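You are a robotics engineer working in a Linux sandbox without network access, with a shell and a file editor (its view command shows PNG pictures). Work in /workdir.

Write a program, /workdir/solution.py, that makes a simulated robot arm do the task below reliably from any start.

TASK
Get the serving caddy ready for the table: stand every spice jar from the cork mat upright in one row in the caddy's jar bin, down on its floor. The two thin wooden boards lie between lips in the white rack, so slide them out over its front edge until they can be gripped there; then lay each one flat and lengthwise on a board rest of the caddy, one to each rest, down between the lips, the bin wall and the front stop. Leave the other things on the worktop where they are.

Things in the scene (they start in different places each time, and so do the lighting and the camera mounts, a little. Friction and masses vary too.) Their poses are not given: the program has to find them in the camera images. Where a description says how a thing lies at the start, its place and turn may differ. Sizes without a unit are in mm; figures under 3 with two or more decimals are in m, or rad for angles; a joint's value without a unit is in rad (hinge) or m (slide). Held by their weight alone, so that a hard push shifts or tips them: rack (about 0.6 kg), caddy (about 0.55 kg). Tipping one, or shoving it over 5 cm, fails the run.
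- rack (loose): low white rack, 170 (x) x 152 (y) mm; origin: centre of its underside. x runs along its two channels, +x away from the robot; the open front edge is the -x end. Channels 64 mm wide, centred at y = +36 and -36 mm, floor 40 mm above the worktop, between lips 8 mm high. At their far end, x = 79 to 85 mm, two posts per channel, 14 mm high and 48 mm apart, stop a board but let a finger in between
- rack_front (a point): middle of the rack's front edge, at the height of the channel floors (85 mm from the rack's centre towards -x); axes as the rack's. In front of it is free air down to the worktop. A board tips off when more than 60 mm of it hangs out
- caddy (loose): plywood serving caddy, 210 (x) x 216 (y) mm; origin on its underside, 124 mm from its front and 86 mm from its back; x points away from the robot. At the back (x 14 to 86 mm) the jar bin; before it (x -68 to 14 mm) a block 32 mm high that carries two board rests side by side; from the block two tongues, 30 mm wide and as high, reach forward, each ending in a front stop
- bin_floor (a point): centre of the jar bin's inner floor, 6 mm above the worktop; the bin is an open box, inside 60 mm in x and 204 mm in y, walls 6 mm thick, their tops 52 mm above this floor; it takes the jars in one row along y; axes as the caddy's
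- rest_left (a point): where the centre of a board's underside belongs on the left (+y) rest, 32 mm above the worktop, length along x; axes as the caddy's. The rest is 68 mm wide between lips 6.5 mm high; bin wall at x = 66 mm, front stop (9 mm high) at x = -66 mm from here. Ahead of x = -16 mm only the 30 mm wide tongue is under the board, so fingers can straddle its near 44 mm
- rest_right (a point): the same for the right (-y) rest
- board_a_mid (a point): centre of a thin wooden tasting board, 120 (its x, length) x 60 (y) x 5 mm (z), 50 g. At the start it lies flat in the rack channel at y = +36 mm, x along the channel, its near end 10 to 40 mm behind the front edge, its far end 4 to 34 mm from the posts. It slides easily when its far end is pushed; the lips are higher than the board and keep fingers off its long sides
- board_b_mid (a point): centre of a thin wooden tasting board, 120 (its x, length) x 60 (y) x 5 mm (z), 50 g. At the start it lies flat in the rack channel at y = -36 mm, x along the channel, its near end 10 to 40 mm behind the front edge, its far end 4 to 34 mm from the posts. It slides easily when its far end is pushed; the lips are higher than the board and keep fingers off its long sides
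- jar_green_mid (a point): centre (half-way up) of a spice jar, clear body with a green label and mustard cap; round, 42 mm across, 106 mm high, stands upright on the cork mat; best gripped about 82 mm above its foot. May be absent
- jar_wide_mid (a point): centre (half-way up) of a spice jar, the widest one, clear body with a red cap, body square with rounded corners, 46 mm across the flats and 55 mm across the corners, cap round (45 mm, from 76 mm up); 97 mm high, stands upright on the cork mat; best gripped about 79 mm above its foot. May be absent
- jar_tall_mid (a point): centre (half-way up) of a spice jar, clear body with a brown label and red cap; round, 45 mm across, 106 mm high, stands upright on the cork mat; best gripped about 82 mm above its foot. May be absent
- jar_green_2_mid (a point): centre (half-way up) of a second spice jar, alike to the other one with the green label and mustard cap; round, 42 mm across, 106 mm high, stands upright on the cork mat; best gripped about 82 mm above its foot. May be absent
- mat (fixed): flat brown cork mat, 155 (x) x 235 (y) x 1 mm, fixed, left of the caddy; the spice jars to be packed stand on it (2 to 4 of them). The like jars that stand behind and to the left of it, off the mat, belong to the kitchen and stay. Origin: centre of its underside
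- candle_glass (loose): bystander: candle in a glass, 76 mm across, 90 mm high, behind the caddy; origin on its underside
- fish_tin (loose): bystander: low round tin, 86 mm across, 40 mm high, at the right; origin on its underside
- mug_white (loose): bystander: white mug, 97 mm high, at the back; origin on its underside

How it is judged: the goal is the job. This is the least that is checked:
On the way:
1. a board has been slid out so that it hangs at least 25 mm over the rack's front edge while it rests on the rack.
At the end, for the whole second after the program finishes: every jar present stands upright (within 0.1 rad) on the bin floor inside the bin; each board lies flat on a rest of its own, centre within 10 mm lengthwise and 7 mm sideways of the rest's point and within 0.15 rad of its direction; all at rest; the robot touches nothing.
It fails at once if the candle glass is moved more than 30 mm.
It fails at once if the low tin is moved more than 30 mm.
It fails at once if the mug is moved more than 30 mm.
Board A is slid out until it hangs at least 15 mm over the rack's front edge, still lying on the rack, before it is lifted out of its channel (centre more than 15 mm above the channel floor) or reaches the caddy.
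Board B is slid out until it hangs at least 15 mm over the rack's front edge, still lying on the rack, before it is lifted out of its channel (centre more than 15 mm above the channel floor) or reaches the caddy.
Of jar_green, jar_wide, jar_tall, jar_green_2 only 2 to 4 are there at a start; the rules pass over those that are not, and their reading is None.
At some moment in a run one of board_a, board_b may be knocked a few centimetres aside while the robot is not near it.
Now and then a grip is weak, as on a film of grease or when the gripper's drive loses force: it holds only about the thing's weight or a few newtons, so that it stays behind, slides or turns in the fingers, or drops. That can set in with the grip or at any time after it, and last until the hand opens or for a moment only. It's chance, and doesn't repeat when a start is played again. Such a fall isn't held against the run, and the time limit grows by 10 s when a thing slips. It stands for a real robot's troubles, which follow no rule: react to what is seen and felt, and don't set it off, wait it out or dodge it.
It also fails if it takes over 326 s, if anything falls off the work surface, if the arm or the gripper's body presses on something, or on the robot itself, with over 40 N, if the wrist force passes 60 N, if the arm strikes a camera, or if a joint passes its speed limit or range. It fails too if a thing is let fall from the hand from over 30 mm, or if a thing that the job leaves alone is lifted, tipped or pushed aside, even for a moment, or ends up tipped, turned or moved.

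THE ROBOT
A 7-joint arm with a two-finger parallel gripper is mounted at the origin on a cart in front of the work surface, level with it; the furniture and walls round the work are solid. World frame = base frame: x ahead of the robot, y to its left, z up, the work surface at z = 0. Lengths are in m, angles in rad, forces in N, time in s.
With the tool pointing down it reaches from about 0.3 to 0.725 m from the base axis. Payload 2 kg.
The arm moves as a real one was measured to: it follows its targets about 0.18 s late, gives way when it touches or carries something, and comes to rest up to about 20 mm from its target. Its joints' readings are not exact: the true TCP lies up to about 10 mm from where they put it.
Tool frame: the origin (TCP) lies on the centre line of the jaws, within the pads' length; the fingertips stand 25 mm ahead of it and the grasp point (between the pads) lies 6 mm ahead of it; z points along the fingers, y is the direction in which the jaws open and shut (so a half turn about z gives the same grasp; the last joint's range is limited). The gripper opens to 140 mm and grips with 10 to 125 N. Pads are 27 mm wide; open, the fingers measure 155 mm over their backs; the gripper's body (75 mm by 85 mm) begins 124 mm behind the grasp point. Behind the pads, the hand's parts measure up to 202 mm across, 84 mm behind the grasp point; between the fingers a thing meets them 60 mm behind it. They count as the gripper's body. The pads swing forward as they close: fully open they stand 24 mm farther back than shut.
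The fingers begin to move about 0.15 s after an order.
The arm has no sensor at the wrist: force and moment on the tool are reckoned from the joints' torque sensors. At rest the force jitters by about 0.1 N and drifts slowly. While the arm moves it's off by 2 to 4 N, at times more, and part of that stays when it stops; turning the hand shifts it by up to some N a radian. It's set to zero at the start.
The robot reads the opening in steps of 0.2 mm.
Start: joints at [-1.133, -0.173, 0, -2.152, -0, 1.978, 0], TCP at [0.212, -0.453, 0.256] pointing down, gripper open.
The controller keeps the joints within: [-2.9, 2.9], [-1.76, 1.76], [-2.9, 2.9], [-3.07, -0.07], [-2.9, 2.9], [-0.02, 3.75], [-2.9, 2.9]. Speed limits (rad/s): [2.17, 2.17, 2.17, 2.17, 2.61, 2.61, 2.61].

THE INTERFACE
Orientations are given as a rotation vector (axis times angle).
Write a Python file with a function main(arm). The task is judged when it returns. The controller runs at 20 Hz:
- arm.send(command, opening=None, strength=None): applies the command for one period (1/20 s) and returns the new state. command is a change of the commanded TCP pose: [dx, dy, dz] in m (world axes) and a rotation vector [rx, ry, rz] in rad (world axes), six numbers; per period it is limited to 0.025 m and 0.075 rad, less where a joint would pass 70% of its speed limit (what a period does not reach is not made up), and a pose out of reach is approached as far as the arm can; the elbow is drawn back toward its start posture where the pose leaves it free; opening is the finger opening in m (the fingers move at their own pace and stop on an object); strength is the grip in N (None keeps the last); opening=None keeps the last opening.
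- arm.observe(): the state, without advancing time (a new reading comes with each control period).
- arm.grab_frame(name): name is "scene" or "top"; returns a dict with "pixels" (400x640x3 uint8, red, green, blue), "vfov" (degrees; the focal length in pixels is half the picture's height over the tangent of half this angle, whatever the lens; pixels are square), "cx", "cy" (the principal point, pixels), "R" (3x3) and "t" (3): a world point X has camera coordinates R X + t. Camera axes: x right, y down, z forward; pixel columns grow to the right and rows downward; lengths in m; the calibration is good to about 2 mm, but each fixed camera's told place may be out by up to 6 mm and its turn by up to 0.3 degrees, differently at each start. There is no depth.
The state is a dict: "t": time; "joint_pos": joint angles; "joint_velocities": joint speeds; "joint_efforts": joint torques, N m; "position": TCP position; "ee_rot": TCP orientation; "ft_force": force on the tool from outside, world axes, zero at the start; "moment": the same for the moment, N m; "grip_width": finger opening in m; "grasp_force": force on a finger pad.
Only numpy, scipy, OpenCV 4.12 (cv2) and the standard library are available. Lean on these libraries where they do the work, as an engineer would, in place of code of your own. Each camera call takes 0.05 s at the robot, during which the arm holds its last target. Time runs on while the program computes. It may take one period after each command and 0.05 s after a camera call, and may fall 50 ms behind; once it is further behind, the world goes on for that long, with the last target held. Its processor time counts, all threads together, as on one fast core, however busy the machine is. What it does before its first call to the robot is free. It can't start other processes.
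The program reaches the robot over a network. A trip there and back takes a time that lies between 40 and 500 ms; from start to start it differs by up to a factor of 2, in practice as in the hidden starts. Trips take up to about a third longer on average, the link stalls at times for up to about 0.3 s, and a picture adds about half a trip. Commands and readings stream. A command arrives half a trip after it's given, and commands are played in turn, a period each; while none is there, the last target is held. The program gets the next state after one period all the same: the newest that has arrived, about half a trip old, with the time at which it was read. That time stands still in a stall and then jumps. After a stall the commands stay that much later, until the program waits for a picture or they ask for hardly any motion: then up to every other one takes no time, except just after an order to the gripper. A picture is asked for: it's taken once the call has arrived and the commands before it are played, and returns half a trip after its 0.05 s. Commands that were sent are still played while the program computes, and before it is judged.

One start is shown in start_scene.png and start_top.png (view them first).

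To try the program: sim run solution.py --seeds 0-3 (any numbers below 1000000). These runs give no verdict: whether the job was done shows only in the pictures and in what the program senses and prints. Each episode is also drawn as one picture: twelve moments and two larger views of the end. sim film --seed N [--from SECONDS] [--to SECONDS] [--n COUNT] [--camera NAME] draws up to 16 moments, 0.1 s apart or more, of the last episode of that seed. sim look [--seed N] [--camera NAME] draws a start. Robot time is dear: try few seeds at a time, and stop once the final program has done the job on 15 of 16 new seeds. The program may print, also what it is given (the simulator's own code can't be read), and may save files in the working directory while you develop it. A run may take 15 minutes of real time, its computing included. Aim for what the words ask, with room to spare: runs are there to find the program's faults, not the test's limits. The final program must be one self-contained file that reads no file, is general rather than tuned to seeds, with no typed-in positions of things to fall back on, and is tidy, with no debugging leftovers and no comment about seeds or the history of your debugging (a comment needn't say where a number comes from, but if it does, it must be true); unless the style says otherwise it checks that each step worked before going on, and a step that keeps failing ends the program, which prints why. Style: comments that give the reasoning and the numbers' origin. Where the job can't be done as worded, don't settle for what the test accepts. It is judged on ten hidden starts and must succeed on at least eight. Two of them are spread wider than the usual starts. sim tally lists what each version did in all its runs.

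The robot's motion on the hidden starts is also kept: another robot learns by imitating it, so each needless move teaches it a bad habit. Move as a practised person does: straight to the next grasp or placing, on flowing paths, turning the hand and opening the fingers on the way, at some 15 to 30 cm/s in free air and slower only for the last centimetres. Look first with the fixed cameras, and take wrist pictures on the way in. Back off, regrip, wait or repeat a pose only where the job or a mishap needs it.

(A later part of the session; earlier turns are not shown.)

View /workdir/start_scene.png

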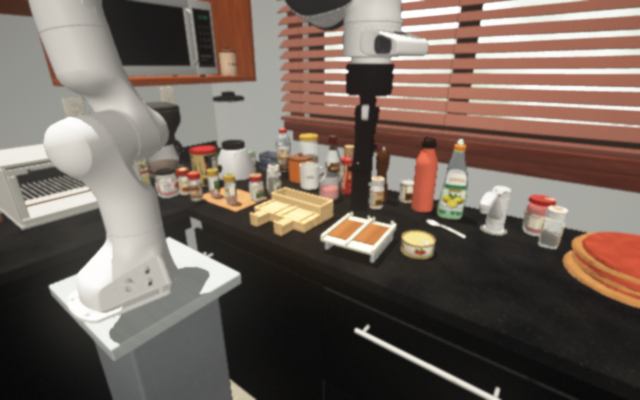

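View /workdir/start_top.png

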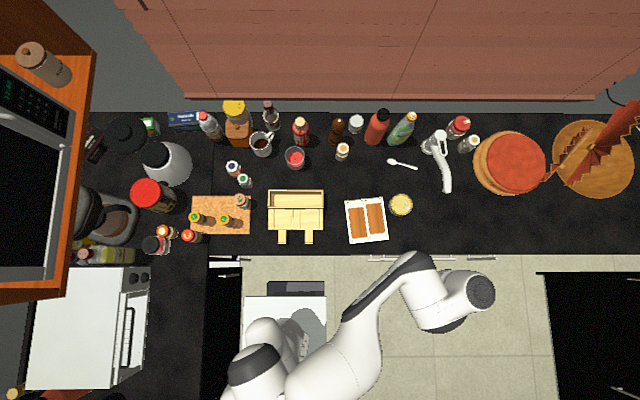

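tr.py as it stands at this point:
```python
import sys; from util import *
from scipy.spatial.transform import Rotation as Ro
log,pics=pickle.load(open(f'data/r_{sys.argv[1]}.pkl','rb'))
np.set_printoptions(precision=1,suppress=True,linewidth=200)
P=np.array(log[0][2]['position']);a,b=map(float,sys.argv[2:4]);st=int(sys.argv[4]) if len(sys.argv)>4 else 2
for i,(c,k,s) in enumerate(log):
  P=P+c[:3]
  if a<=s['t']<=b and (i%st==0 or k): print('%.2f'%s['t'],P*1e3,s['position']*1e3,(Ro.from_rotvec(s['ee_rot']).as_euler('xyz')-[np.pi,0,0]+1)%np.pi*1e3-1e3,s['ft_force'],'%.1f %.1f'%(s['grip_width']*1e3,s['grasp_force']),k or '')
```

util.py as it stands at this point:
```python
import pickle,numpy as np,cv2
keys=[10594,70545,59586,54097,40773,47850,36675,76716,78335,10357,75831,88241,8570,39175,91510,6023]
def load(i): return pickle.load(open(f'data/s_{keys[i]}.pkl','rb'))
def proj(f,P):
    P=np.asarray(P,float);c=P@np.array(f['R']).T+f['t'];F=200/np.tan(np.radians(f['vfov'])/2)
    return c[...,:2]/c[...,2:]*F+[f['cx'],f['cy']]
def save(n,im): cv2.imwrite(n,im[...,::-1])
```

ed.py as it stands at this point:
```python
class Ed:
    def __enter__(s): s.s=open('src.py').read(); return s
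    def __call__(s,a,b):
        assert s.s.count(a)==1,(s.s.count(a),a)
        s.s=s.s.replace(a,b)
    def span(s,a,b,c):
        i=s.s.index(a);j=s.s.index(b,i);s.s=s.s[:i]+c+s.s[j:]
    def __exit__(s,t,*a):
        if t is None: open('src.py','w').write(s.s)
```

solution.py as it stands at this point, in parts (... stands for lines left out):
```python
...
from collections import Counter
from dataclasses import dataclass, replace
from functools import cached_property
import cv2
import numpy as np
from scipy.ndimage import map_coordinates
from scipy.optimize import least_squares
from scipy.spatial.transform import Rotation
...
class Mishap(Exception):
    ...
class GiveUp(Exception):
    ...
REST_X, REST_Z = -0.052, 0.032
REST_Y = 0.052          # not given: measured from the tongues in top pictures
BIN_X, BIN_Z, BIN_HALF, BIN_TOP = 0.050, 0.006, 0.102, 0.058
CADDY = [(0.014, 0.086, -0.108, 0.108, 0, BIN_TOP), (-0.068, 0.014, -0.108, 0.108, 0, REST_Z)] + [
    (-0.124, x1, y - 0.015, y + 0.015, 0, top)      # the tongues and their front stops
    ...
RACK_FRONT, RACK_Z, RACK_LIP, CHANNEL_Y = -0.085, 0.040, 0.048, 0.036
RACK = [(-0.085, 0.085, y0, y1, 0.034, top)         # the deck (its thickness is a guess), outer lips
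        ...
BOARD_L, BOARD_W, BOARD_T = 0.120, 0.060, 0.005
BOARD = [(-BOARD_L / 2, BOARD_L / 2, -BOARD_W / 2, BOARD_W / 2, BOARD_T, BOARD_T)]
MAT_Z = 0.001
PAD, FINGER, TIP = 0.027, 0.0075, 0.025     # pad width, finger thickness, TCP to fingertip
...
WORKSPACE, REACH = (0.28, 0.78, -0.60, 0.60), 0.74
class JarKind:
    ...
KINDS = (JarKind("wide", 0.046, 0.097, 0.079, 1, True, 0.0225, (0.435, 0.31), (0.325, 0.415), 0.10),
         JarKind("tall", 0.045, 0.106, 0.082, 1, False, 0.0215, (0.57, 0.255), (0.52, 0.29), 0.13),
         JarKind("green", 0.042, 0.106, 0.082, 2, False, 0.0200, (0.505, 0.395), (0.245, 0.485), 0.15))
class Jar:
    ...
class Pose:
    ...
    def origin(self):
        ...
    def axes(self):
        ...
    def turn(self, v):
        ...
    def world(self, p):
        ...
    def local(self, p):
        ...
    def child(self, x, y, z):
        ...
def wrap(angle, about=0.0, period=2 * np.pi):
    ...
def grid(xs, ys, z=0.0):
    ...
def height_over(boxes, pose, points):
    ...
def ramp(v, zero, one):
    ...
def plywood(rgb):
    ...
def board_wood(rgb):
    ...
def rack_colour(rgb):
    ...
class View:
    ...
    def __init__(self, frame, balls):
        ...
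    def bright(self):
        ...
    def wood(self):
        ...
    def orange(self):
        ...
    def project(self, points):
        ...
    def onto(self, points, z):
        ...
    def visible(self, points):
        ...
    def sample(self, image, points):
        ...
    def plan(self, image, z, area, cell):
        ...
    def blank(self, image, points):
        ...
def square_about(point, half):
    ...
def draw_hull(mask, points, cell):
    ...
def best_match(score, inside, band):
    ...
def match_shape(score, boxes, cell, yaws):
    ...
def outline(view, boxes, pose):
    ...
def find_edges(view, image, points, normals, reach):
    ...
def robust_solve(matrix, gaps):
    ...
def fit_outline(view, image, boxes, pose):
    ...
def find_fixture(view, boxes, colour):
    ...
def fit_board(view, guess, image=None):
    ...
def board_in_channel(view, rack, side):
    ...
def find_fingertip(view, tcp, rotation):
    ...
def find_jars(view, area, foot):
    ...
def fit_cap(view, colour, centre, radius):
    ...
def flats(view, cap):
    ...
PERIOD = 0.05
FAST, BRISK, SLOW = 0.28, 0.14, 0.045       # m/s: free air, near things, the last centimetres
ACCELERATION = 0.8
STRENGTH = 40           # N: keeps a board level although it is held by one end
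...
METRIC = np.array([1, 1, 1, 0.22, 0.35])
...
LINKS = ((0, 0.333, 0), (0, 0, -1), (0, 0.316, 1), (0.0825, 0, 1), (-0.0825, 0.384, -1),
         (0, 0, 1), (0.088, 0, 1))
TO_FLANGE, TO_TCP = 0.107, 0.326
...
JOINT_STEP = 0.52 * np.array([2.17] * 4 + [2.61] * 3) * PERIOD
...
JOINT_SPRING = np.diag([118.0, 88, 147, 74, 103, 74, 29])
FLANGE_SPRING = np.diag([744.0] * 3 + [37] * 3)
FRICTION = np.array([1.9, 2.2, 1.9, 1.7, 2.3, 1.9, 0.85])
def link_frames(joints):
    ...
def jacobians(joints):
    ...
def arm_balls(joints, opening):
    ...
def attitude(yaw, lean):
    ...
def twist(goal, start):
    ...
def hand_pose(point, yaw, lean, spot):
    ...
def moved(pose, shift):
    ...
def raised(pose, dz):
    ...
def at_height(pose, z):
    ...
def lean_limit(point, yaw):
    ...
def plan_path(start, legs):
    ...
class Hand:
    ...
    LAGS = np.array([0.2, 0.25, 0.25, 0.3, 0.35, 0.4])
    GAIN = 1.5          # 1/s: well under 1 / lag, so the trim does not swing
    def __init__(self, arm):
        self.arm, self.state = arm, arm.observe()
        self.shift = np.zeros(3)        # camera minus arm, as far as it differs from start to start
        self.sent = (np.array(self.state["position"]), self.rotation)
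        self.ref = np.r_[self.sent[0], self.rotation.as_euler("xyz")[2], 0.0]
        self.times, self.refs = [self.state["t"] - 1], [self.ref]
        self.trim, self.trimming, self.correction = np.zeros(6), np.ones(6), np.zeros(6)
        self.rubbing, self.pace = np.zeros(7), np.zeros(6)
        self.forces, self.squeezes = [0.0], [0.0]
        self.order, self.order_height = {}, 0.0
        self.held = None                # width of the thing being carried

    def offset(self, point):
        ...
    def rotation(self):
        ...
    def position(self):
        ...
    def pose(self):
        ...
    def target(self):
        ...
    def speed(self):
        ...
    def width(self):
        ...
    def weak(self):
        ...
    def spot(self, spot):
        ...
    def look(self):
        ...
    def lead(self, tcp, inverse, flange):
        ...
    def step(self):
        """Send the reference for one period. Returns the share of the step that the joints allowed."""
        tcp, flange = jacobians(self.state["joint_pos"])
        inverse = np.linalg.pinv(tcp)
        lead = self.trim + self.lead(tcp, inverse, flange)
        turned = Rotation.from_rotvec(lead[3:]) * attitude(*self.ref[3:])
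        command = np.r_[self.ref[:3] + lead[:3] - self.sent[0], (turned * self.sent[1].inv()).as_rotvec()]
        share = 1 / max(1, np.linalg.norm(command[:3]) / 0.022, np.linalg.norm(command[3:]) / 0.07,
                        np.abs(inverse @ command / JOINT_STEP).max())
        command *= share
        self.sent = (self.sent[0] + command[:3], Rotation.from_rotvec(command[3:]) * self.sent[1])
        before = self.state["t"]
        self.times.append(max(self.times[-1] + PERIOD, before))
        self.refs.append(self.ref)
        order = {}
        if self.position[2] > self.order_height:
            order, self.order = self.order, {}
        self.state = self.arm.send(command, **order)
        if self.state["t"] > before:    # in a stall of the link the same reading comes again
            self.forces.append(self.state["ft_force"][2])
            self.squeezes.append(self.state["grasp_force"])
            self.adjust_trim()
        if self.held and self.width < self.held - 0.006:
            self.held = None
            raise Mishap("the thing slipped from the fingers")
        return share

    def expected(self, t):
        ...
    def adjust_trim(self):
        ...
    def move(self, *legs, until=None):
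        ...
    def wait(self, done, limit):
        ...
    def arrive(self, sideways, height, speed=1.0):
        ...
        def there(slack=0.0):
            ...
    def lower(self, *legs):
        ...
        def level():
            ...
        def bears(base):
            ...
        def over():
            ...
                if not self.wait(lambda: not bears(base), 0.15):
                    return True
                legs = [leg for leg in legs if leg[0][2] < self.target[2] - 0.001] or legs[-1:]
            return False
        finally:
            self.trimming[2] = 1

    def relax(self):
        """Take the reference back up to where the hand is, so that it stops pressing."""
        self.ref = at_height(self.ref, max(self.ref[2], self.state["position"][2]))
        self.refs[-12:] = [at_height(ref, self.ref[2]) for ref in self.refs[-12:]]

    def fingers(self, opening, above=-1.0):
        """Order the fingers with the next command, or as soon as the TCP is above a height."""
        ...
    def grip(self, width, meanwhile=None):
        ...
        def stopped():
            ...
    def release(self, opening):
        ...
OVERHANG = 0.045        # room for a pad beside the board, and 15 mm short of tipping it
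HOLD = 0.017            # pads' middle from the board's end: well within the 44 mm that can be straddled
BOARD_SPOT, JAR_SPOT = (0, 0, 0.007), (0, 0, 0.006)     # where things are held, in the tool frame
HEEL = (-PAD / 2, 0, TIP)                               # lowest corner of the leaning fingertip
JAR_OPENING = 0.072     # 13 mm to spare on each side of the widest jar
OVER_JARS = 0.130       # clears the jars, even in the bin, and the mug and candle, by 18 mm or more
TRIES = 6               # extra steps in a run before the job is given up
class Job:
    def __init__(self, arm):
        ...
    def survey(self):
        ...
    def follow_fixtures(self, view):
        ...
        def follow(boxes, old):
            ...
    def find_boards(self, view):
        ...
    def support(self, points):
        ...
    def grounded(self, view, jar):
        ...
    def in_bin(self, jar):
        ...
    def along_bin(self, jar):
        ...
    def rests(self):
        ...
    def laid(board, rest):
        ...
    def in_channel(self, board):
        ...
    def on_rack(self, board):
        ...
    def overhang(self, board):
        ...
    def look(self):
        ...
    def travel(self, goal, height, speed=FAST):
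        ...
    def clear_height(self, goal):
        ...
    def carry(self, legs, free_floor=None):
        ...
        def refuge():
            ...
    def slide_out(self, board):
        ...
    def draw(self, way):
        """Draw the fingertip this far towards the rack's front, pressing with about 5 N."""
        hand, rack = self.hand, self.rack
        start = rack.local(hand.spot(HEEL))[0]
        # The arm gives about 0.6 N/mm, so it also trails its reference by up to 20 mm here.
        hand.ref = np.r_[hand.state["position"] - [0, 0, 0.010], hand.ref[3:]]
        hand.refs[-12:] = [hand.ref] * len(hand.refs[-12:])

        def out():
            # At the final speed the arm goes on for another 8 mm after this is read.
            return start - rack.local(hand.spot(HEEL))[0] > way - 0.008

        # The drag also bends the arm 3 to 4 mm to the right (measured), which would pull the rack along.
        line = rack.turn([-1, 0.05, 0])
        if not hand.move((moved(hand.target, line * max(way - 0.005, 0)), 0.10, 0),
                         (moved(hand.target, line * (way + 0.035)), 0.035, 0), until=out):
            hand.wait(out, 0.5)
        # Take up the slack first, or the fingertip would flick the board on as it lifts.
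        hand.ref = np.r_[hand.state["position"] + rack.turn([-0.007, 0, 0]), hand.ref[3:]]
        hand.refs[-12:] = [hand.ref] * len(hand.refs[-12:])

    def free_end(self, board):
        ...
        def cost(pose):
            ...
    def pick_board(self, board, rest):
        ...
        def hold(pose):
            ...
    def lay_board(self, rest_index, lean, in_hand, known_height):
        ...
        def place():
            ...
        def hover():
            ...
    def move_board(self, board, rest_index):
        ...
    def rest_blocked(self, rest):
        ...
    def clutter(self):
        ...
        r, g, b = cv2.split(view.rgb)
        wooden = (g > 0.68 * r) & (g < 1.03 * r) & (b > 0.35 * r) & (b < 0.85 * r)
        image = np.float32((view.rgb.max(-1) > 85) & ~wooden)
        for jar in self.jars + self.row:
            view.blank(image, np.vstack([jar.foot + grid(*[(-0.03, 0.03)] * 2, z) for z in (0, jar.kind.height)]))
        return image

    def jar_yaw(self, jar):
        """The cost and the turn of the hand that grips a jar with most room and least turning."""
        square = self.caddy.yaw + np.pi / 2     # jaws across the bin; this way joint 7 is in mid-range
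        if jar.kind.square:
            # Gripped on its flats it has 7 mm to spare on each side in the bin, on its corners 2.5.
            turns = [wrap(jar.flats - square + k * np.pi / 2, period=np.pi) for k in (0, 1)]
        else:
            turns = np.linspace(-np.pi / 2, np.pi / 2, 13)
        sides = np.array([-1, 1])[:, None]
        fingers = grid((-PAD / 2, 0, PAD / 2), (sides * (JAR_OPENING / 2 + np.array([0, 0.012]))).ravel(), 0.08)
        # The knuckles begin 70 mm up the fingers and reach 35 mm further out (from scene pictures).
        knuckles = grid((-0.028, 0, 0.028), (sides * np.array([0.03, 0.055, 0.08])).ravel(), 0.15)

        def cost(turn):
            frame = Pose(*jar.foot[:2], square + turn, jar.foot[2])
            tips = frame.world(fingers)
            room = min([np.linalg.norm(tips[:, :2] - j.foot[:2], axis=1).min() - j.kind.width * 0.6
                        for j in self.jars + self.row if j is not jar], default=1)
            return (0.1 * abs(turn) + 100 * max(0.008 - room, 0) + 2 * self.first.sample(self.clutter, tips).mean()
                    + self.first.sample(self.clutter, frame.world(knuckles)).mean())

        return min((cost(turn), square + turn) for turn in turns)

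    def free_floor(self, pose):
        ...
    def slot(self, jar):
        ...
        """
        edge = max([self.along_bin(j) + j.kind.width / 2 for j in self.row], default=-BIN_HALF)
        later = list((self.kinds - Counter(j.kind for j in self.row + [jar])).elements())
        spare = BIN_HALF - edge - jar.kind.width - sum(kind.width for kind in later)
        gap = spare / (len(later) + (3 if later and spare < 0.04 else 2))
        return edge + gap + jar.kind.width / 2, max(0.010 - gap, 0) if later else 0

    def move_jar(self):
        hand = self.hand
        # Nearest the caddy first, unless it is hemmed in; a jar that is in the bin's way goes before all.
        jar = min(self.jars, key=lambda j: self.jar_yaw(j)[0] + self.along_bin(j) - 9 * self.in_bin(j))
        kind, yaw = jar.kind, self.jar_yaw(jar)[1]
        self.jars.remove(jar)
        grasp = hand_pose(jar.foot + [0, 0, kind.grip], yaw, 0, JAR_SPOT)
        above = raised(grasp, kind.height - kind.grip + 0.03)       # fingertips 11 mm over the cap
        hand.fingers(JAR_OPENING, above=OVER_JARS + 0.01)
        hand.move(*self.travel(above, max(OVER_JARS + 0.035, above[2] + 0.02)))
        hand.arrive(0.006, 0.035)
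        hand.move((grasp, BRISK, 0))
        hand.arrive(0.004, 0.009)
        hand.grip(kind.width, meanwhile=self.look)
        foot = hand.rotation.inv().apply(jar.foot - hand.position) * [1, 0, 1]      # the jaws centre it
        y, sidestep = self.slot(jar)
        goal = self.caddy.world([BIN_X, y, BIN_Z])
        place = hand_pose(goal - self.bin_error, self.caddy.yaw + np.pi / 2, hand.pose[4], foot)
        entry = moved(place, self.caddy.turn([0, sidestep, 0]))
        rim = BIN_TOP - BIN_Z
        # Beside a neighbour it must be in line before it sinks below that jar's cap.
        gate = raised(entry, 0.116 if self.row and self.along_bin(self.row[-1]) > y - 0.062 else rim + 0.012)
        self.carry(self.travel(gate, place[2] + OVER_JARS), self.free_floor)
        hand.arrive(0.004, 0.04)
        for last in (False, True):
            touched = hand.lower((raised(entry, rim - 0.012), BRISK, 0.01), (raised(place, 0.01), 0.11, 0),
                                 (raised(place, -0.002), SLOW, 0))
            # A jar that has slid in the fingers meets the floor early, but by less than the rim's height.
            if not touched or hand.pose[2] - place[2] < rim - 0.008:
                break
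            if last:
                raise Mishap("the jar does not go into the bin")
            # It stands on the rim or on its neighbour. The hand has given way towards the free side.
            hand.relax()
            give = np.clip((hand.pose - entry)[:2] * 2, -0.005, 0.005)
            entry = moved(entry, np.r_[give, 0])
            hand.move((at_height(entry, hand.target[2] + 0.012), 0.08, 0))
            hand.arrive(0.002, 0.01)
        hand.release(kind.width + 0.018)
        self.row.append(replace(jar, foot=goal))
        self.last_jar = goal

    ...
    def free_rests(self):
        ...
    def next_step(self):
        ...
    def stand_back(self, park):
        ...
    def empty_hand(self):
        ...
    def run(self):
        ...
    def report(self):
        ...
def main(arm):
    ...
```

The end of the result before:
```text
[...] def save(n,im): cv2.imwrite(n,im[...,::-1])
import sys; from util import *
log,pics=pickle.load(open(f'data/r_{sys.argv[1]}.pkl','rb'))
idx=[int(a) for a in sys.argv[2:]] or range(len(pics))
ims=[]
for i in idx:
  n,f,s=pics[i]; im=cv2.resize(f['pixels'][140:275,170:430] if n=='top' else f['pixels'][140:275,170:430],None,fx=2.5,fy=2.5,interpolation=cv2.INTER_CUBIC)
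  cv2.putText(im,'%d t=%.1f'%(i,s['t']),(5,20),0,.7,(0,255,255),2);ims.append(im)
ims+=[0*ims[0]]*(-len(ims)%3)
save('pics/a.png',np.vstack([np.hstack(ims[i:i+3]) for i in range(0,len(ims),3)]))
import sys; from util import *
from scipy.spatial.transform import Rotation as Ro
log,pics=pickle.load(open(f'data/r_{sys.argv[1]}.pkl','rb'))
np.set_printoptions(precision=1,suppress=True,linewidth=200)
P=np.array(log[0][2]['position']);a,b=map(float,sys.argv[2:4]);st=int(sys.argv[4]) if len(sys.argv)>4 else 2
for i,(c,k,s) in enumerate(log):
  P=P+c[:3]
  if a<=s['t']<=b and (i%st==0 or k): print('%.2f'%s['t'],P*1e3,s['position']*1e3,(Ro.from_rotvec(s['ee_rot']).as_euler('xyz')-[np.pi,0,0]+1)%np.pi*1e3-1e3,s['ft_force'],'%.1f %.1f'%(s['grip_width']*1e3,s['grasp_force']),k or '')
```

```bash
cd /workdir; python tr.py 62121 33.8 36.6 2; python tr.py 62121 45 49 2; cat > c1.py <<'EOF'
from util import *
import src
log,pics=pickle.load(open('data/r_62121.pkl','rb'))
f=pics[0][1]
im=f['pixels']
a=cv2.resize(im[120:280,90:270],None,fx=5,fy=5,interpolation=cv2.INTER_CUBIC)
r,g,b=cv2.split(im.astype(np.float32))
wooden = (g > 0.68 * r) & (g < 1.03 * r) & (b > 0.35 * r) & (b < 0.85 * r)
m=((im.max(-1)>85)&~wooden).astype(np.uint8)*255
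m=cv2.resize(m[120:280,90:270],None,fx=5,fy=5,interpolation=0)
save('pics/a.png',np.hstack([a,np.dstack([m]*3)]))
print(-np.array(f['R']).T@f['t'])
EOF
python c1.py; sim look --seed 202 --camera scene
```

View /workdir/pics/a.png

```text
33.87 [569.4 304.1 173.9] [558.5 229.5 172.9] [  -6.7   -4.8 1216.9] [-1.6 -2.3  0.3] 72.0 0.0 
33.97 [571.1 330.2 173.9] [559.7 255.  173.1] [  -6.9   -4.9 1171.7] [ 0.3 -2.5 -0.6] 72.0 0.0 
34.07 [572.9 356.3 173.9] [561.  280.5 173.4] [  -7.    -5.1 1126.4] [-3.1 -2.7 -1.2] 72.0 0.0 
34.17 [574.  372.7 171.2] [562.2 306.  173.6] [  -7.    -5.1 1081.2] [-1.9 -2.4 -0.7] 72.0 0.0 
34.27 [578.1 382.4 163. ] [563.5 331.4 173.7] [  -6.8   -5.  1036.1] [-1.4 -3.1  0.7] 72.0 0.0 
34.37 [581.8 385.7 150.3] [564.6 355.6 173.2] [ -6.4  -5.8 994.3] [-1.7 -0.6  0.3] 72.0 0.0 
34.47 [579.4 390.3 152.9] [566.3 374.8 169.8] [ -7.5  -9.  961.5] [-2.1 -0.8  1.6] 72.0 0.0 
34.57 [580.1 391.7 152.6] [567.7 384.6 161.8] [ -8.1  -6.9 940.8] [-1.3 -0.3 -0.1] 72.0 0.0 
34.67 [577.2 391.3 152.2] [568.3 387.5 152.8] [ -6.4  -1.5 930.4] [-1.6 -2.1 -0.5] 72.0 0.0 
34.77 [576.  394.5 151.9] [569.7 388.3 148.3] [ -5.7   1.5 925.1] [-1.7 -2.3 -0.9] 72.0 0.0 
34.87 [578.4 398.7 138.6] [572.8 389.6 147.7] [ -7.2  -0.8 922.6] [-2.3 -2.8 -0.5] 72.0 0.0 
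34.97 [577.5 398.4 124.8] [574.9 390.7 148.4] [ -7.9  -2.6 920.6] [-2.6 -1.8 -0.2] 72.0 0.0 
35.07 [578.  397.7 114.4] [575.4 391.1 147. ] [ -7.3  -2.  920.1] [-2.9 -2.4 -0.2] 72.0 0.0 
35.17 [579.  396.3 102.2] [576.3 392.3 140.2] [ -6.2  -3.5 920. ] [-1.5 -1.6  0.3] 72.0 0.0 
35.27 [578.6 396.6 100.9] [578.2 393.5 130.1] [ -7.6  -8.8 917.8] [-5.7 -6.4  7.3] 72.0 0.0 
35.37 [576.4 397.3  98.1] [583.4 394.  128.1] [-14.9 -23.9 913.8] [-6.1 -6.2 12.3] 72.0 0.0 
35.47 [572.2 394.   96.7] [585.9 394.3 127.1] [-19.2 -31.1 912.9] [-7.6 -8.3 13.6] 72.0 0.0 
35.57 [572.5 395.1  96.4] [586.6 394.8 126.7] [-19.6 -34.8 912.2] [-7.9 -8.6 15.4] 72.0 0.0 
35.67 [571.8 396.3  95.4] [586.6 394.8 126.7] [-19.3 -34.9 911.9] [-6.8 -7.7 15.3] 72.0 0.0 
35.77 [569.8 396.6  93.9] [586.5 395.  126.7] [-18.7 -35.2 911.4] [-6.6 -7.5 15.2] 72.0 0.0 
35.87 [567.9 396.7  92.4] [586.2 395.5 126.7] [-16.6 -35.8 911.3] [-6.6 -7.8 15.1] 72.0 0.0 
35.97 [566.8 395.7  90.9] [585.7 395.9 126.6] [-13.7 -36.3 911.8] [-5.5 -8.  16.5] 72.0 0.0 
36.07 [566.  394.   89.4] [585.4 396.2 126.6] [-11.4 -36.6 912.3] [-5.5 -8.2 17.4] 72.0 0.0 
36.17 [565.  392.7  87.9] [585.  396.  126.6] [-10.5 -35.3 913.2] [-3.9 -7.  17.4] 72.0 0.0 
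36.27 [563.5 392.1  86.4] [584.8 395.3 126.7] [-10.8 -32.8 914.5] [-3.8 -6.8 18. ] 72.0 0.0 
36.37 [561.4 391.2  84.6] [584.4 394.5 126.8] [-11.5 -29.7 915.6] [-3.3 -6.3 19.1] 72.0 0.0 
36.47 [558.4 389.9  82.5] [584.  393.6 126.8] [-11.8 -26.6 916.1] [-4.3 -7.1 19.7] 72.0 0.0 
36.57 [554.6 388.1  80. ] [583.6 393.  126.8] [-11.6 -24.1 916.3] [-4.3 -7.2 21.1] 72.0 0.0 
45.04 [575.3 399.5 119.5] [568.  399.2 140.6] [  0.2  -0.9 656.6] [-2.  -1.7 -0.6] 72.0 0.0 
45.14 [574.  400.6 109. ] [569.  398.5 140. ] [ -0.8  -0.6 655.8] [-2.3 -1.5  0.1] 72.0 0.0 
45.24 [573.2 401.9  96.8] [569.8 398.2 134.3] [ -1.3   0.7 655.2] [-2.2 -1.3  1. ] 72.0 0.0 
45.34 [572.7 402.5  95.5] [570.7 398.7 123.6] [ -2.1  -0.7 655.5] [-2.  -1.7 -0.2] 72.0 0.0 
45.44 [572.5 402.5  92.3] [572.6 398.  112.8] [ -3.2  -4.8 651.1] [-0.8 -1.6  0.6] 72.0 0.0 
45.54 [572.1 400.9  89.8] [572.6 396.9 105.1] [ -2.2  -3.4 652.5] [ -8.1 -10.2  25.9] 72.0 16.2 
45.64 [572.  400.5  88.9] [572.7 397.1 105.8] [ -0.8  -4.9 654.9] [-3.  -3.9  8.7] 72.0 4.9 
45.74 [572.1 401.8  87.1] [572.8 397.1 105.7] [ -0.8  -5.2 655.4] [-3.5 -4.1  8.7] 72.0 4.6 
45.84 [571.2 402.5  85.6] [572.8 397.1 105.7] [ -0.7  -5.1 655.3] [-3.3 -4.3  8.9] 72.0 4.7 
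45.94 [570.4 403.3  84.1] [572.7 397.2 105.7] [ -0.7  -5.3 655.5] [-3.  -4.6  9.5] 72.0 4.9 
46.04 [569.5 404.   82.6] [572.7 397.3 105.6] [ -0.6  -5.4 655.6] [-2.8 -5.5 10.3] 72.0 5.4 
46.14 [568.7 404.6  81.1] [572.7 397.3 105.5] [ -0.6  -5.4 655.6] [-2.7 -6.2 11.3] 72.0 5.9 
46.24 [568.2 404.9  79.6] [572.7 397.3 105.5] [ -0.8  -5.4 655.9] [-2.7 -7.  12.5] 72.0 6.3 
46.34 [567.7 405.1  78.1] [572.6 397.3 105.4] [ -0.9  -5.6 656.1] [-2.9 -7.8 13.4] 72.0 6.8 
46.44 [567.2 405.4  76.6] [572.7 397.3 105.4] [ -1.1  -5.6 656.2] [-2.9 -8.3 14.3] 72.0 7.2 
46.54 [566.6 405.6  75.1] [572.6 397.3 105.4] [ -1.1  -5.7 656.3] [-3.  -8.8 15.2] 72.0 7.6 
46.64 [566.1 405.9  73.6] [572.6 397.4 105.3] [ -1.1  -5.7 656.4] [-3.3 -9.  16.2] 72.0 7.9 
46.74 [565.6 406.2  72.1] [572.6 397.4 105.3] [ -1.1  -5.8 656.6] [-3.5 -9.6 16.8] 72.0 8.3 
46.84 [565.  406.5  70.6] [572.6 397.4 105.2] [ -1.   -5.8 656.7] [-3.6 -9.9 17.6] 72.0 8.7 
46.94 [564.5 406.8  69.1] [572.6 397.4 105.1] [ -1.   -5.9 656.9] [ -3.6 -10.3  18.5] 72.0 9.1 
46.99 [564.2 406.9  68.3] [572.6 397.4 105.1] [ -0.9  -6.  656.9] [ -3.7 -10.4  18.9] 72.0 9.3 {'opening': 0.0, 'strength': 40}
47.25 [564.2 406.9  68.3] [570.7 399.5 105.3] [  4.6  -6.3 653.1] [-11.8 -13.2  23.3] 62.4 9.4 
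47.35 [564.8 406.   68.4] [566.3 403.4 106.4] [ 12.   -7.2 642.3] [ -6.8 -10.7  13.8] 39.2 40.5 
47.45 [565.3 405.3  68.4] [566.3 403.6 106.4] [ 10.9  -9.  643.2] [ -8.8 -10.2  20.3] 39.2 40.5 
47.55 [562.7 402.   85.3] [566.3 403.6 106.4] [ 10.9  -9.  643.1] [ -8.8 -10.2  20.3] 39.2 40.5 
47.65 [562.7 399.1 101.6] [566.4 403.5 106.4] [ 10.9  -9.1 643.1] [-8.1 -9.1 18.9] 39.2 40.5 
47.75 [563.6 397.9 123.7] [566.4 403.6 106.7] [ 10.9  -9.4 643.1] [-6.1 -7.1 11.3] 39.2 40.2 
47.85 [564.  397.3 147.9] [566.2 402.6 107.1] [  9.   -6.5 644.7] [-4.1 -5.6  2.8] 39.2 39.8 
47.95 [563.1 398.5 173.8] [564.5 398.4 108.1] [  1.3   7.9 653.7] [-2.2 -3.9 -3.9] 39.2 39.7 
48.05 [562.4 398.5 194.7] [562.5 395.4 115. ] [ -2.6  24.6 657.5] [-4.5 -5.8 -4.8] 39.2 39.7 
48.15 [559.7 387.4 207. ] [563.6 396.9 133. ] [ -3.2  27.1 660.7] [-2.1 -2.  -3.9] 39.2 39.7 
48.25 [557.8 371.6 212.8] [564.8 400.  159.5] [ -1.8  23.3 662.9] [-1.5 -1.3 -1.7] 39.2 39.7 
48.35 [560.2 353.6 215.2] [565.  399.9 185. ] [ -1.1  15.9 674.8] [-2.4 -1.5 -0.4] 39.2 39.7 
48.45 [558.6 334.5 218.2] [564.5 393.9 202.6] [ -0.5   9.6 699.6] [-2.5 -0.7 -0.5] 39.2 39.7 
48.55 [556.4 311.6 218.8] [565.2 380.6 211.1] [  0.3   6.3 739.7] [-2.3 -0.6  0. ] 39.2 39.7 
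48.65 [554.1 287.7 218.9] [565.3 360.2 213.6] [  2.7  11.8 792.5] [-2.  -1.5 -0.6] 39.2 39.7 
48.75 [551.7 263.8 218.9] [565.7 337.8 214. ] [  5.4  14.2 852. ] [-2.4 -1.9 -1.7] 39.2 39.7 
48.85 [549.2 239.8 218.9] [565.1 314.3 213.5] [  8.3  15.1 915.2] [-0.8 -2.  -1.3] 39.2 39.7 
48.95 [546.8 215.7 219. ] [563.  290.4 213.1] [ 11.1  15.2 980.2] [-1.7 -1.9 -1.9] 39.2 39.7 
[ 0.30117769 -0.10738865  1.36880156]
picture: /workdir/pics/look_4.png
```

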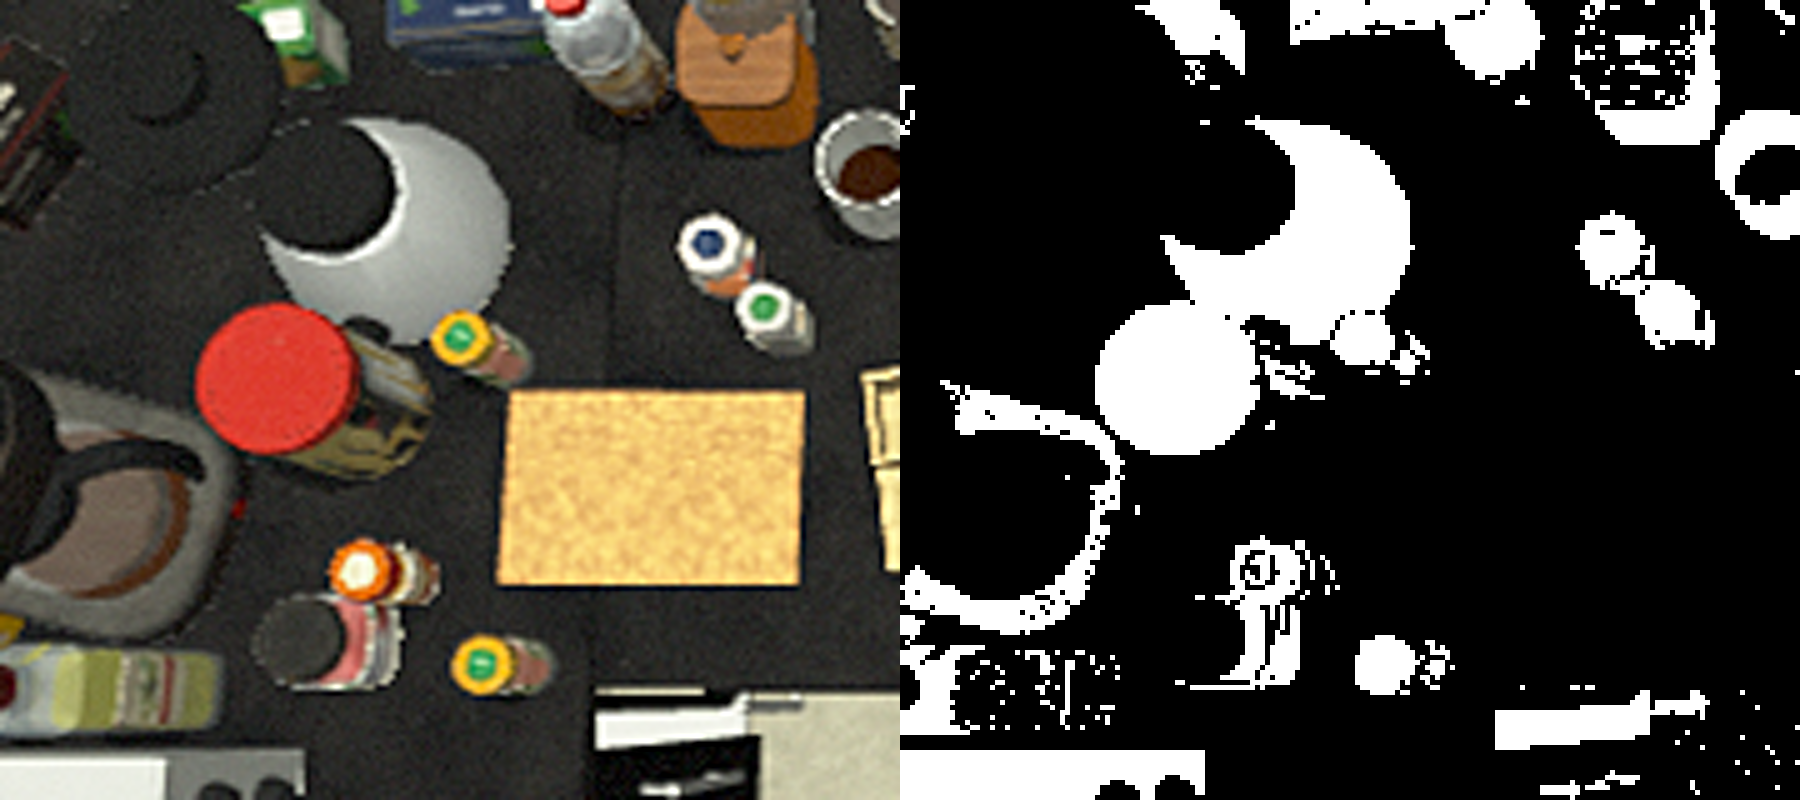

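```bash
cd /workdir; sim film --seed 202 --from 36.4 --to 46.5 --n 2 --camera scene; sim film --seed 202 --from 36.4 --to 46.5 --n 2 --camera top; ls -t pics | head -3; python -c "
import cv2,glob,os,numpy as np
fs=sorted(glob.glob('pics/part_*_202.png'),key=os.path.getmtime)[-2:]
a,b=[cv2.imread(f) for f in fs];print(a.shape,b.shape)
w=a.shape[1]//2
A=np.hstack([a[60:260,k*w+110:k*w+290] for k in (0,1)]);B=np.hstack([b[120:320,k*w+40:k*w+220] for k in (0,1)])
cv2.imwrite('pics/a.png',cv2.resize(np.vstack([A,B]),None,fx=3.5,fy=3.5,interpolation=cv2.INTER_CUBIC))"
```

View /workdir/pics/a.png

```text
picture: /workdir/pics/part_6_202.png
picture: /workdir/pics/part_7_202.png
part_7_202.png
part_6_202.png
look_4.png
(450, 1200, 3) (450, 1200, 3)
```

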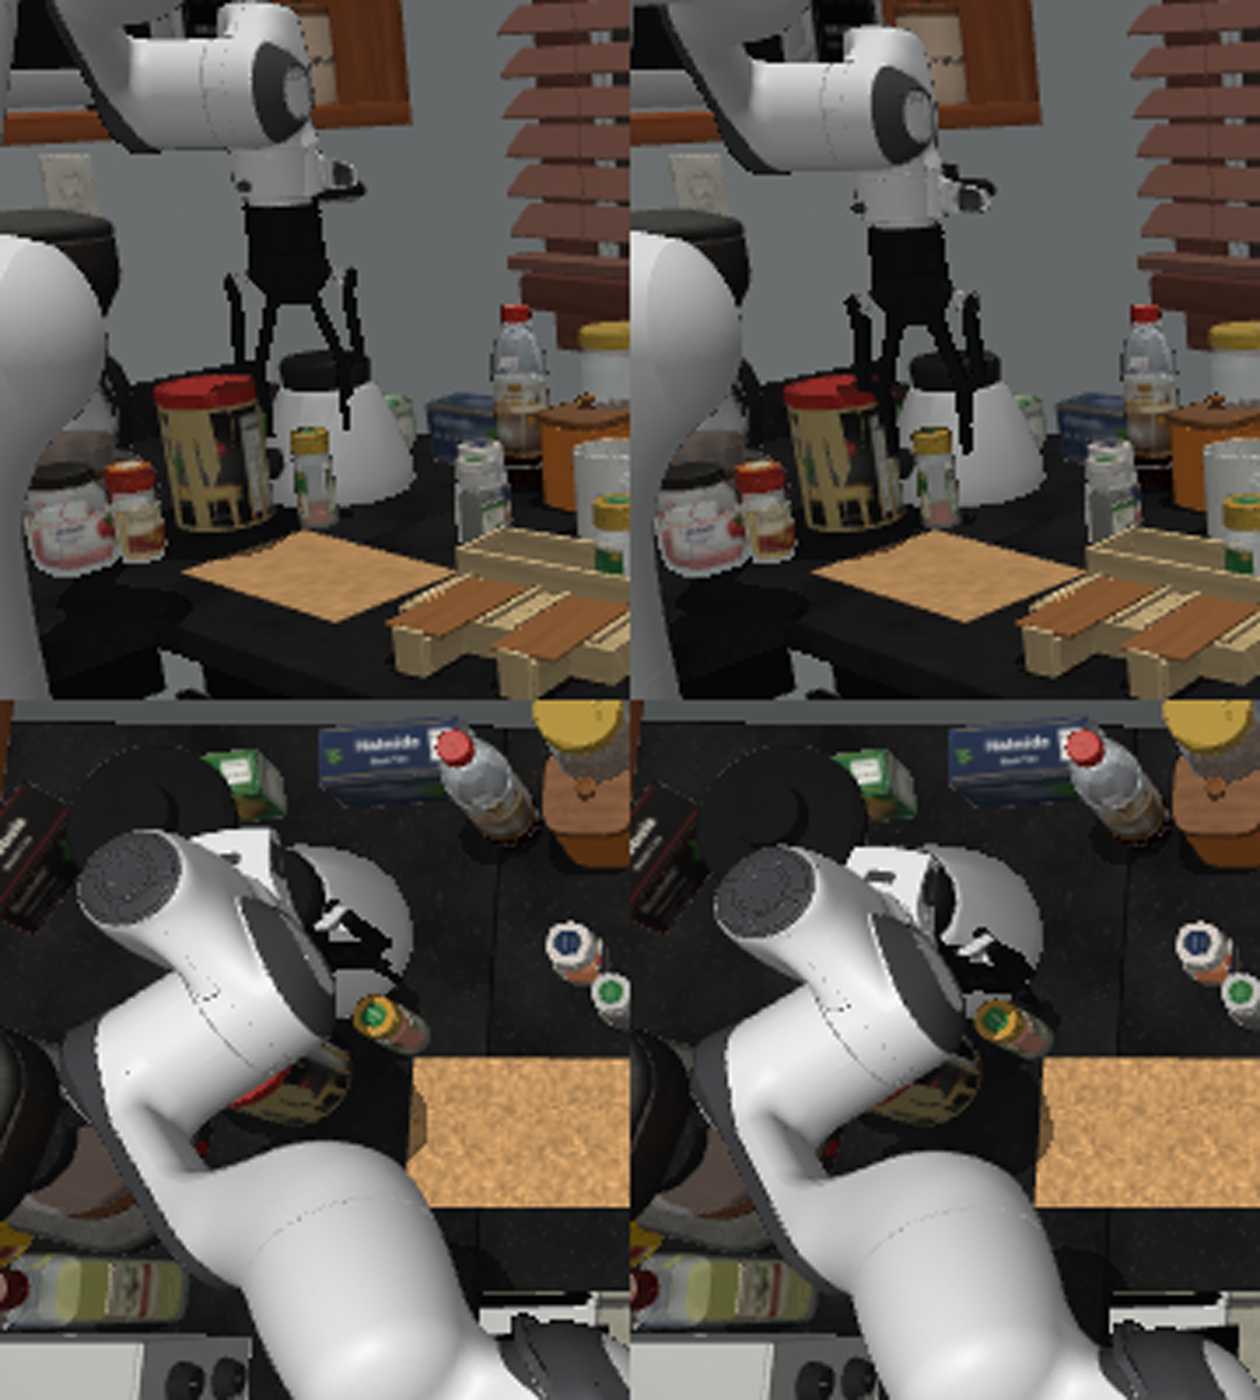

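```bash
cd /workdir; cat > c2.py <<'EOF'
import pickle,glob,numpy as np,os
for fn in sorted(glob.glob('data/r_*.pkl'),key=os.path.getmtime)[-14:]:
    log,pics=pickle.load(open(fn,'rb'))
    F=np.array([s['ft_force'] for c,k,s in log]);Z=np.array([s['position'][2] for c,k,s in log])
    out=[]
    for i,(c,k,s) in enumerate(log):
        if k.get('opening')==0 and abs(s['grip_width']-.072)<.002 and Z[i]<.115:
            j=i
            while Z[j]<.138:j-=1
            base=np.median(F[j-9:j-3,2]); f=np.minimum(F[j-3:i,2],F[j-2:i+1,2])
            out.append(round(f.max()-base,1))
    print(fn,round(np.linalg.norm(F,axis=1).max(),1),round(np.percentile(np.linalg.norm(F,axis=1),95),1),out)
EOF
python c2.py
```

```text
data/r_10357.pkl 23.0 6.8 [np.float64(1.0), np.float64(1.8)]
data/r_75831.pkl 14.3 4.7 [np.float64(1.3), np.float64(2.3), np.float64(2.3)]
data/r_8570.pkl 29.0 4.4 [np.float64(1.2), np.float64(1.6), np.float64(1.4), np.float64(1.7)]
data/r_39175.pkl 26.3 6.9 [np.float64(1.2), np.float64(0.1), np.float64(0.1), np.float64(2.3)]
data/r_6023.pkl 26.4 6.5 [np.float64(1.0), np.float64(1.3)]
data/r_91510.pkl 27.5 5.7 [np.float64(1.7), np.float64(1.3), np.float64(1.2), np.float64(1.5)]
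data/r_76716.pkl 9.7 6.1 [np.float64(2.1), np.float64(2.1), np.float64(1.6)]
data/r_78335.pkl 13.2 10.8 [np.float64(1.1), np.float64(1.6)]
data/r_88241.pkl 13.1 6.3 [np.float64(1.9), np.float64(1.4)]
data/r_47512.pkl 19.2 6.9 [np.float64(2.1), np.float64(1.2)]
data/r_63012.pkl 27.0 5.3 [np.float64(1.1), np.float64(1.2), np.float64(1.1), np.float64(0.8)]
data/r_59875.pkl 26.9 6.0 [np.float64(1.4), np.float64(1.0), np.float64(1.8)]
data/r_54131.pkl 26.0 7.2 [np.float64(2.0), np.float64(0.4), np.float64(2.0), np.float64(1.0)]
data/r_62121.pkl 38.0 21.4 [np.float64(1.5), np.float64(19.6)]
```

```bash
cd /workdir; cat > e_5.py <<'EOF'
from ed import Ed
with Ed() as r:
    r('''        self.forces, self.squeezes = [0.0], [0.0]
''','''        self.forces, self.loads, self.squeezes = [0.0], [0.0] * 3, [0.0]    # upward, total, on a pad
''')
    r('''            self.squeezes.append(self.state["grasp_force"])
            self.adjust_trim()
''','''            self.loads.append(np.linalg.norm(self.state["ft_force"]))
            self.squeezes.append(self.state["grasp_force"])
            self.adjust_trim()
            # Meant contacts stay under 15 N but for single jolts; 20 N is half of what the job allows.
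            if min(self.loads[-3:]) > 20 >= self.loads[-4]:
                self.give_way()
                raise Mishap("the hand has run into something")
''')
    r('''    def relax(self):
''','''    def sink(self, pose, speed):
        """Go down to a pose through what should be free air. False if something stops the hand."""
        base = np.median(self.forces[-6:])

        def stopped():
            return min(self.forces[-2:]) - base > 5     # in free air it rises by 2.3 N at most

        if not self.move((pose, speed, 0), until=stopped):
            self.wait(lambda: stopped() or self.position[2] < pose[2] + 0.009, 1.0)
        return not stopped()

    def give_way(self, shift=(0, 0, 0)):
        """Put the reference where the hand is, or a little off it."""
        self.ref = np.r_[np.add(self.state["position"], shift), self.ref[3:]]
        self.refs[-12:] = [self.ref] * len(self.refs[-12:])

    def relax(self):
''')
    r('''        hand.ref = np.r_[hand.state["position"] - [0, 0, 0.010], hand.ref[3:]]
        hand.refs[-12:] = [hand.ref] * len(hand.refs[-12:])
''','''        hand.give_way((0, 0, -0.010))
''')
    r('''        hand.ref = np.r_[hand.state["position"] + rack.turn([-0.007, 0, 0]), hand.ref[3:]]
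        hand.refs[-12:] = [hand.ref] * len(hand.refs[-12:])
''','''        hand.give_way(rack.turn([-0.007, 0, 0]))
''')
    r('''    def jar_yaw(self, jar):
        """The cost and the turn of the hand that grips a jar with most room and least turning."""''',
    '''    def jar_yaw(self, jar, blocked=()):
        """The cost and the turn of the hand that grips a jar with most room and least turning.

        It keeps away from the turns in 'blocked', at which the hand has met something.
        """''')
    r('''                    + self.first.sample(self.clutter, frame.world(knuckles)).mean())
''','''                    + self.first.sample(self.clutter, frame.world(knuckles)).mean()
                    + sum(2 * ramp(abs(wrap(frame.yaw - yaw, period=np.pi)), 0.75, 0.25) for yaw in blocked))
''')
    r.span('''    def move_jar(self):''','''        hand.grip(kind.width''','''    def reach_jar(self, jar):
        """Bring the open fingers down round a jar.

        One picture shows where the kitchen's things are but not how tall, so beside them the hand
        goes down gently, and if one stops it, it tries another turn.
        """
        hand, kind, blocked = self.hand, jar.kind, []
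        hand.fingers(JAR_OPENING, above=OVER_JARS + 0.01)
        for _ in range(3):
            cost, yaw = self.jar_yaw(jar, blocked)
            grasp = hand_pose(jar.foot + [0, 0, kind.grip], yaw, 0, JAR_SPOT)
            above = raised(grasp, kind.height - kind.grip + 0.03)       # fingertips 11 mm over the cap
            hand.move(*self.travel(above, max(OVER_JARS + 0.035, above[2] + 0.02)))
            hand.arrive(0.006, 0.035)
            if hand.sink(grasp, 0.06 if cost > 0.2 else BRISK):         # turning alone costs 0.16 at most
                return hand.arrive(0.004, 0.009)
            self.log('blocked', yaw, cost, (hand.pose - grasp) * 1e3) #D
            hand.give_way((0, 0, 0.006))
            if hand.target[2] < above[2] - 0.033:                       # 22 mm of pad are enough
                return hand.arrive(0.004, 0.004)
            blocked.append(yaw)
        raise Mishap("there is no room for the fingers round a jar")

    def move_jar(self):
        hand = self.hand
        # Nearest the caddy first, unless it is hemmed in; a jar that is in the bin's way goes before all.
        jar = min(self.jars, key=lambda j: self.jar_yaw(j)[0] + self.along_bin(j) - 9 * self.in_bin(j))
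        kind = jar.kind
        self.reach_jar(jar)
        self.jars.remove(jar)
        self.log(kind.name, 'at grasp', (hand.pose - hand.target) * 1e3, 'yaw', hand.pose[3] - self.caddy.yaw - np.pi/2, self.jar_yaw(jar)[0]) #D
''')
EOF
python e_5.py; cat > c2.py <<'EOF'
import pickle,glob,numpy as np,os
for fn in sorted(glob.glob('data/r_*.pkl'),key=os.path.getmtime)[-14:]:
    log,pics=pickle.load(open(fn,'rb'))
    T=np.array([s['t'] for c,k,s in log]);F=np.linalg.norm([s['ft_force'] for c,k,s in log],axis=1)[np.r_[True,np.diff(T)>0]]
    print(fn,np.minimum(np.minimum(F[2:],F[1:-1]),F[:-2]).max().round(1))
EOF
python c2.py; cat src.py rec.py > dev.py; sim run dev.py --seeds 202 2>&1 | grep -v 'tip contrast' | tail -20
```

```text
data/r_10357.pkl 8.4
data/r_75831.pkl 5.8
data/r_8570.pkl 5.9
data/r_39175.pkl 8.8
data/r_6023.pkl 9.1
data/r_91510.pkl 8.2
data/r_76716.pkl 8.4
data/r_78335.pkl 12.7
data/r_88241.pkl 11.6
data/r_47512.pkl 8.8
data/r_63012.pkl 7.2
data/r_59875.pkl 21.7
data/r_54131.pkl 8.7
data/r_62121.pkl 37.2
    [22.0] hover [1.0, -0.2, -0.5, 0.9, -1.3] miss [0.5, 2.5, 0.0] 0.0421
    [22.4] gate [-0.3, -0.1, 2.9, 17.7, 2.2]
    [23.0] down None [0.1, 1.1, 2.5, -0.1, 2.0]
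    [27.5] green at grasp [0.6, -0.1, 6.8, 0.2, -3.0] yaw 0.0002 0.0
    [28.0] gripped 0.0397 39.9303 [0.6, 1.6, 0.4, 0.7, -0.3]
    [30.9] gate [-0.9, 1.6, 17.9, -0.4, 2.6] 0.0397
    [32.1] down True [0.5, 0.8, 1.8, 1.0, 1.7] y -0.041 0
    [35.9] blocked 0.9221 0.5168 [6.1, 1.8, 35.9, -5.9, 12.7]
    [38.6] blocked 2.2311 0.742 [1.3, 1.3, 28.2, 9.2, 0.1]
    [42.6] blocked 0.1367 0.8405 [0.7, -0.8, 10.7, -2.5, 1.1]
    [43.1] green at grasp [-0.1, 0.5, -3.1, -0.4, 1.7] yaw -1.5712 0.5168
    [43.3] jar error [1.1, -1.1, 0.0]
    [43.6] gripped 0.039 40.2964 [0.8, 1.2, 1.8, -1.5, 1.4]
    [46.6] gate [-1.1, 1.5, 22.9, -8.0, 6.3] 0.039
    [47.6] down False [-2.8, 0.7, 1.0, 1.1, 3.6] y 0.0404 0
    [49.7] survey [0.488, -0.029, 0.137, 0.0] [0.431, -0.341, 0.096, 0.0] [0.427, 0.019, 0.127, 0.032] [0.442, -0.086, 0.155, 0.032] [] 2
    Done. Boards from their rests' points (mm): [[-1.1, 3.8], [-0.8, 1.6]] Jars from the bin's middle (mm): [[1.0, -42.0], [-2.0, 51.0]]
    KEY 62121
seed 202 drawn, picture: /workdir/pics/film_58_202.png
1 run
```

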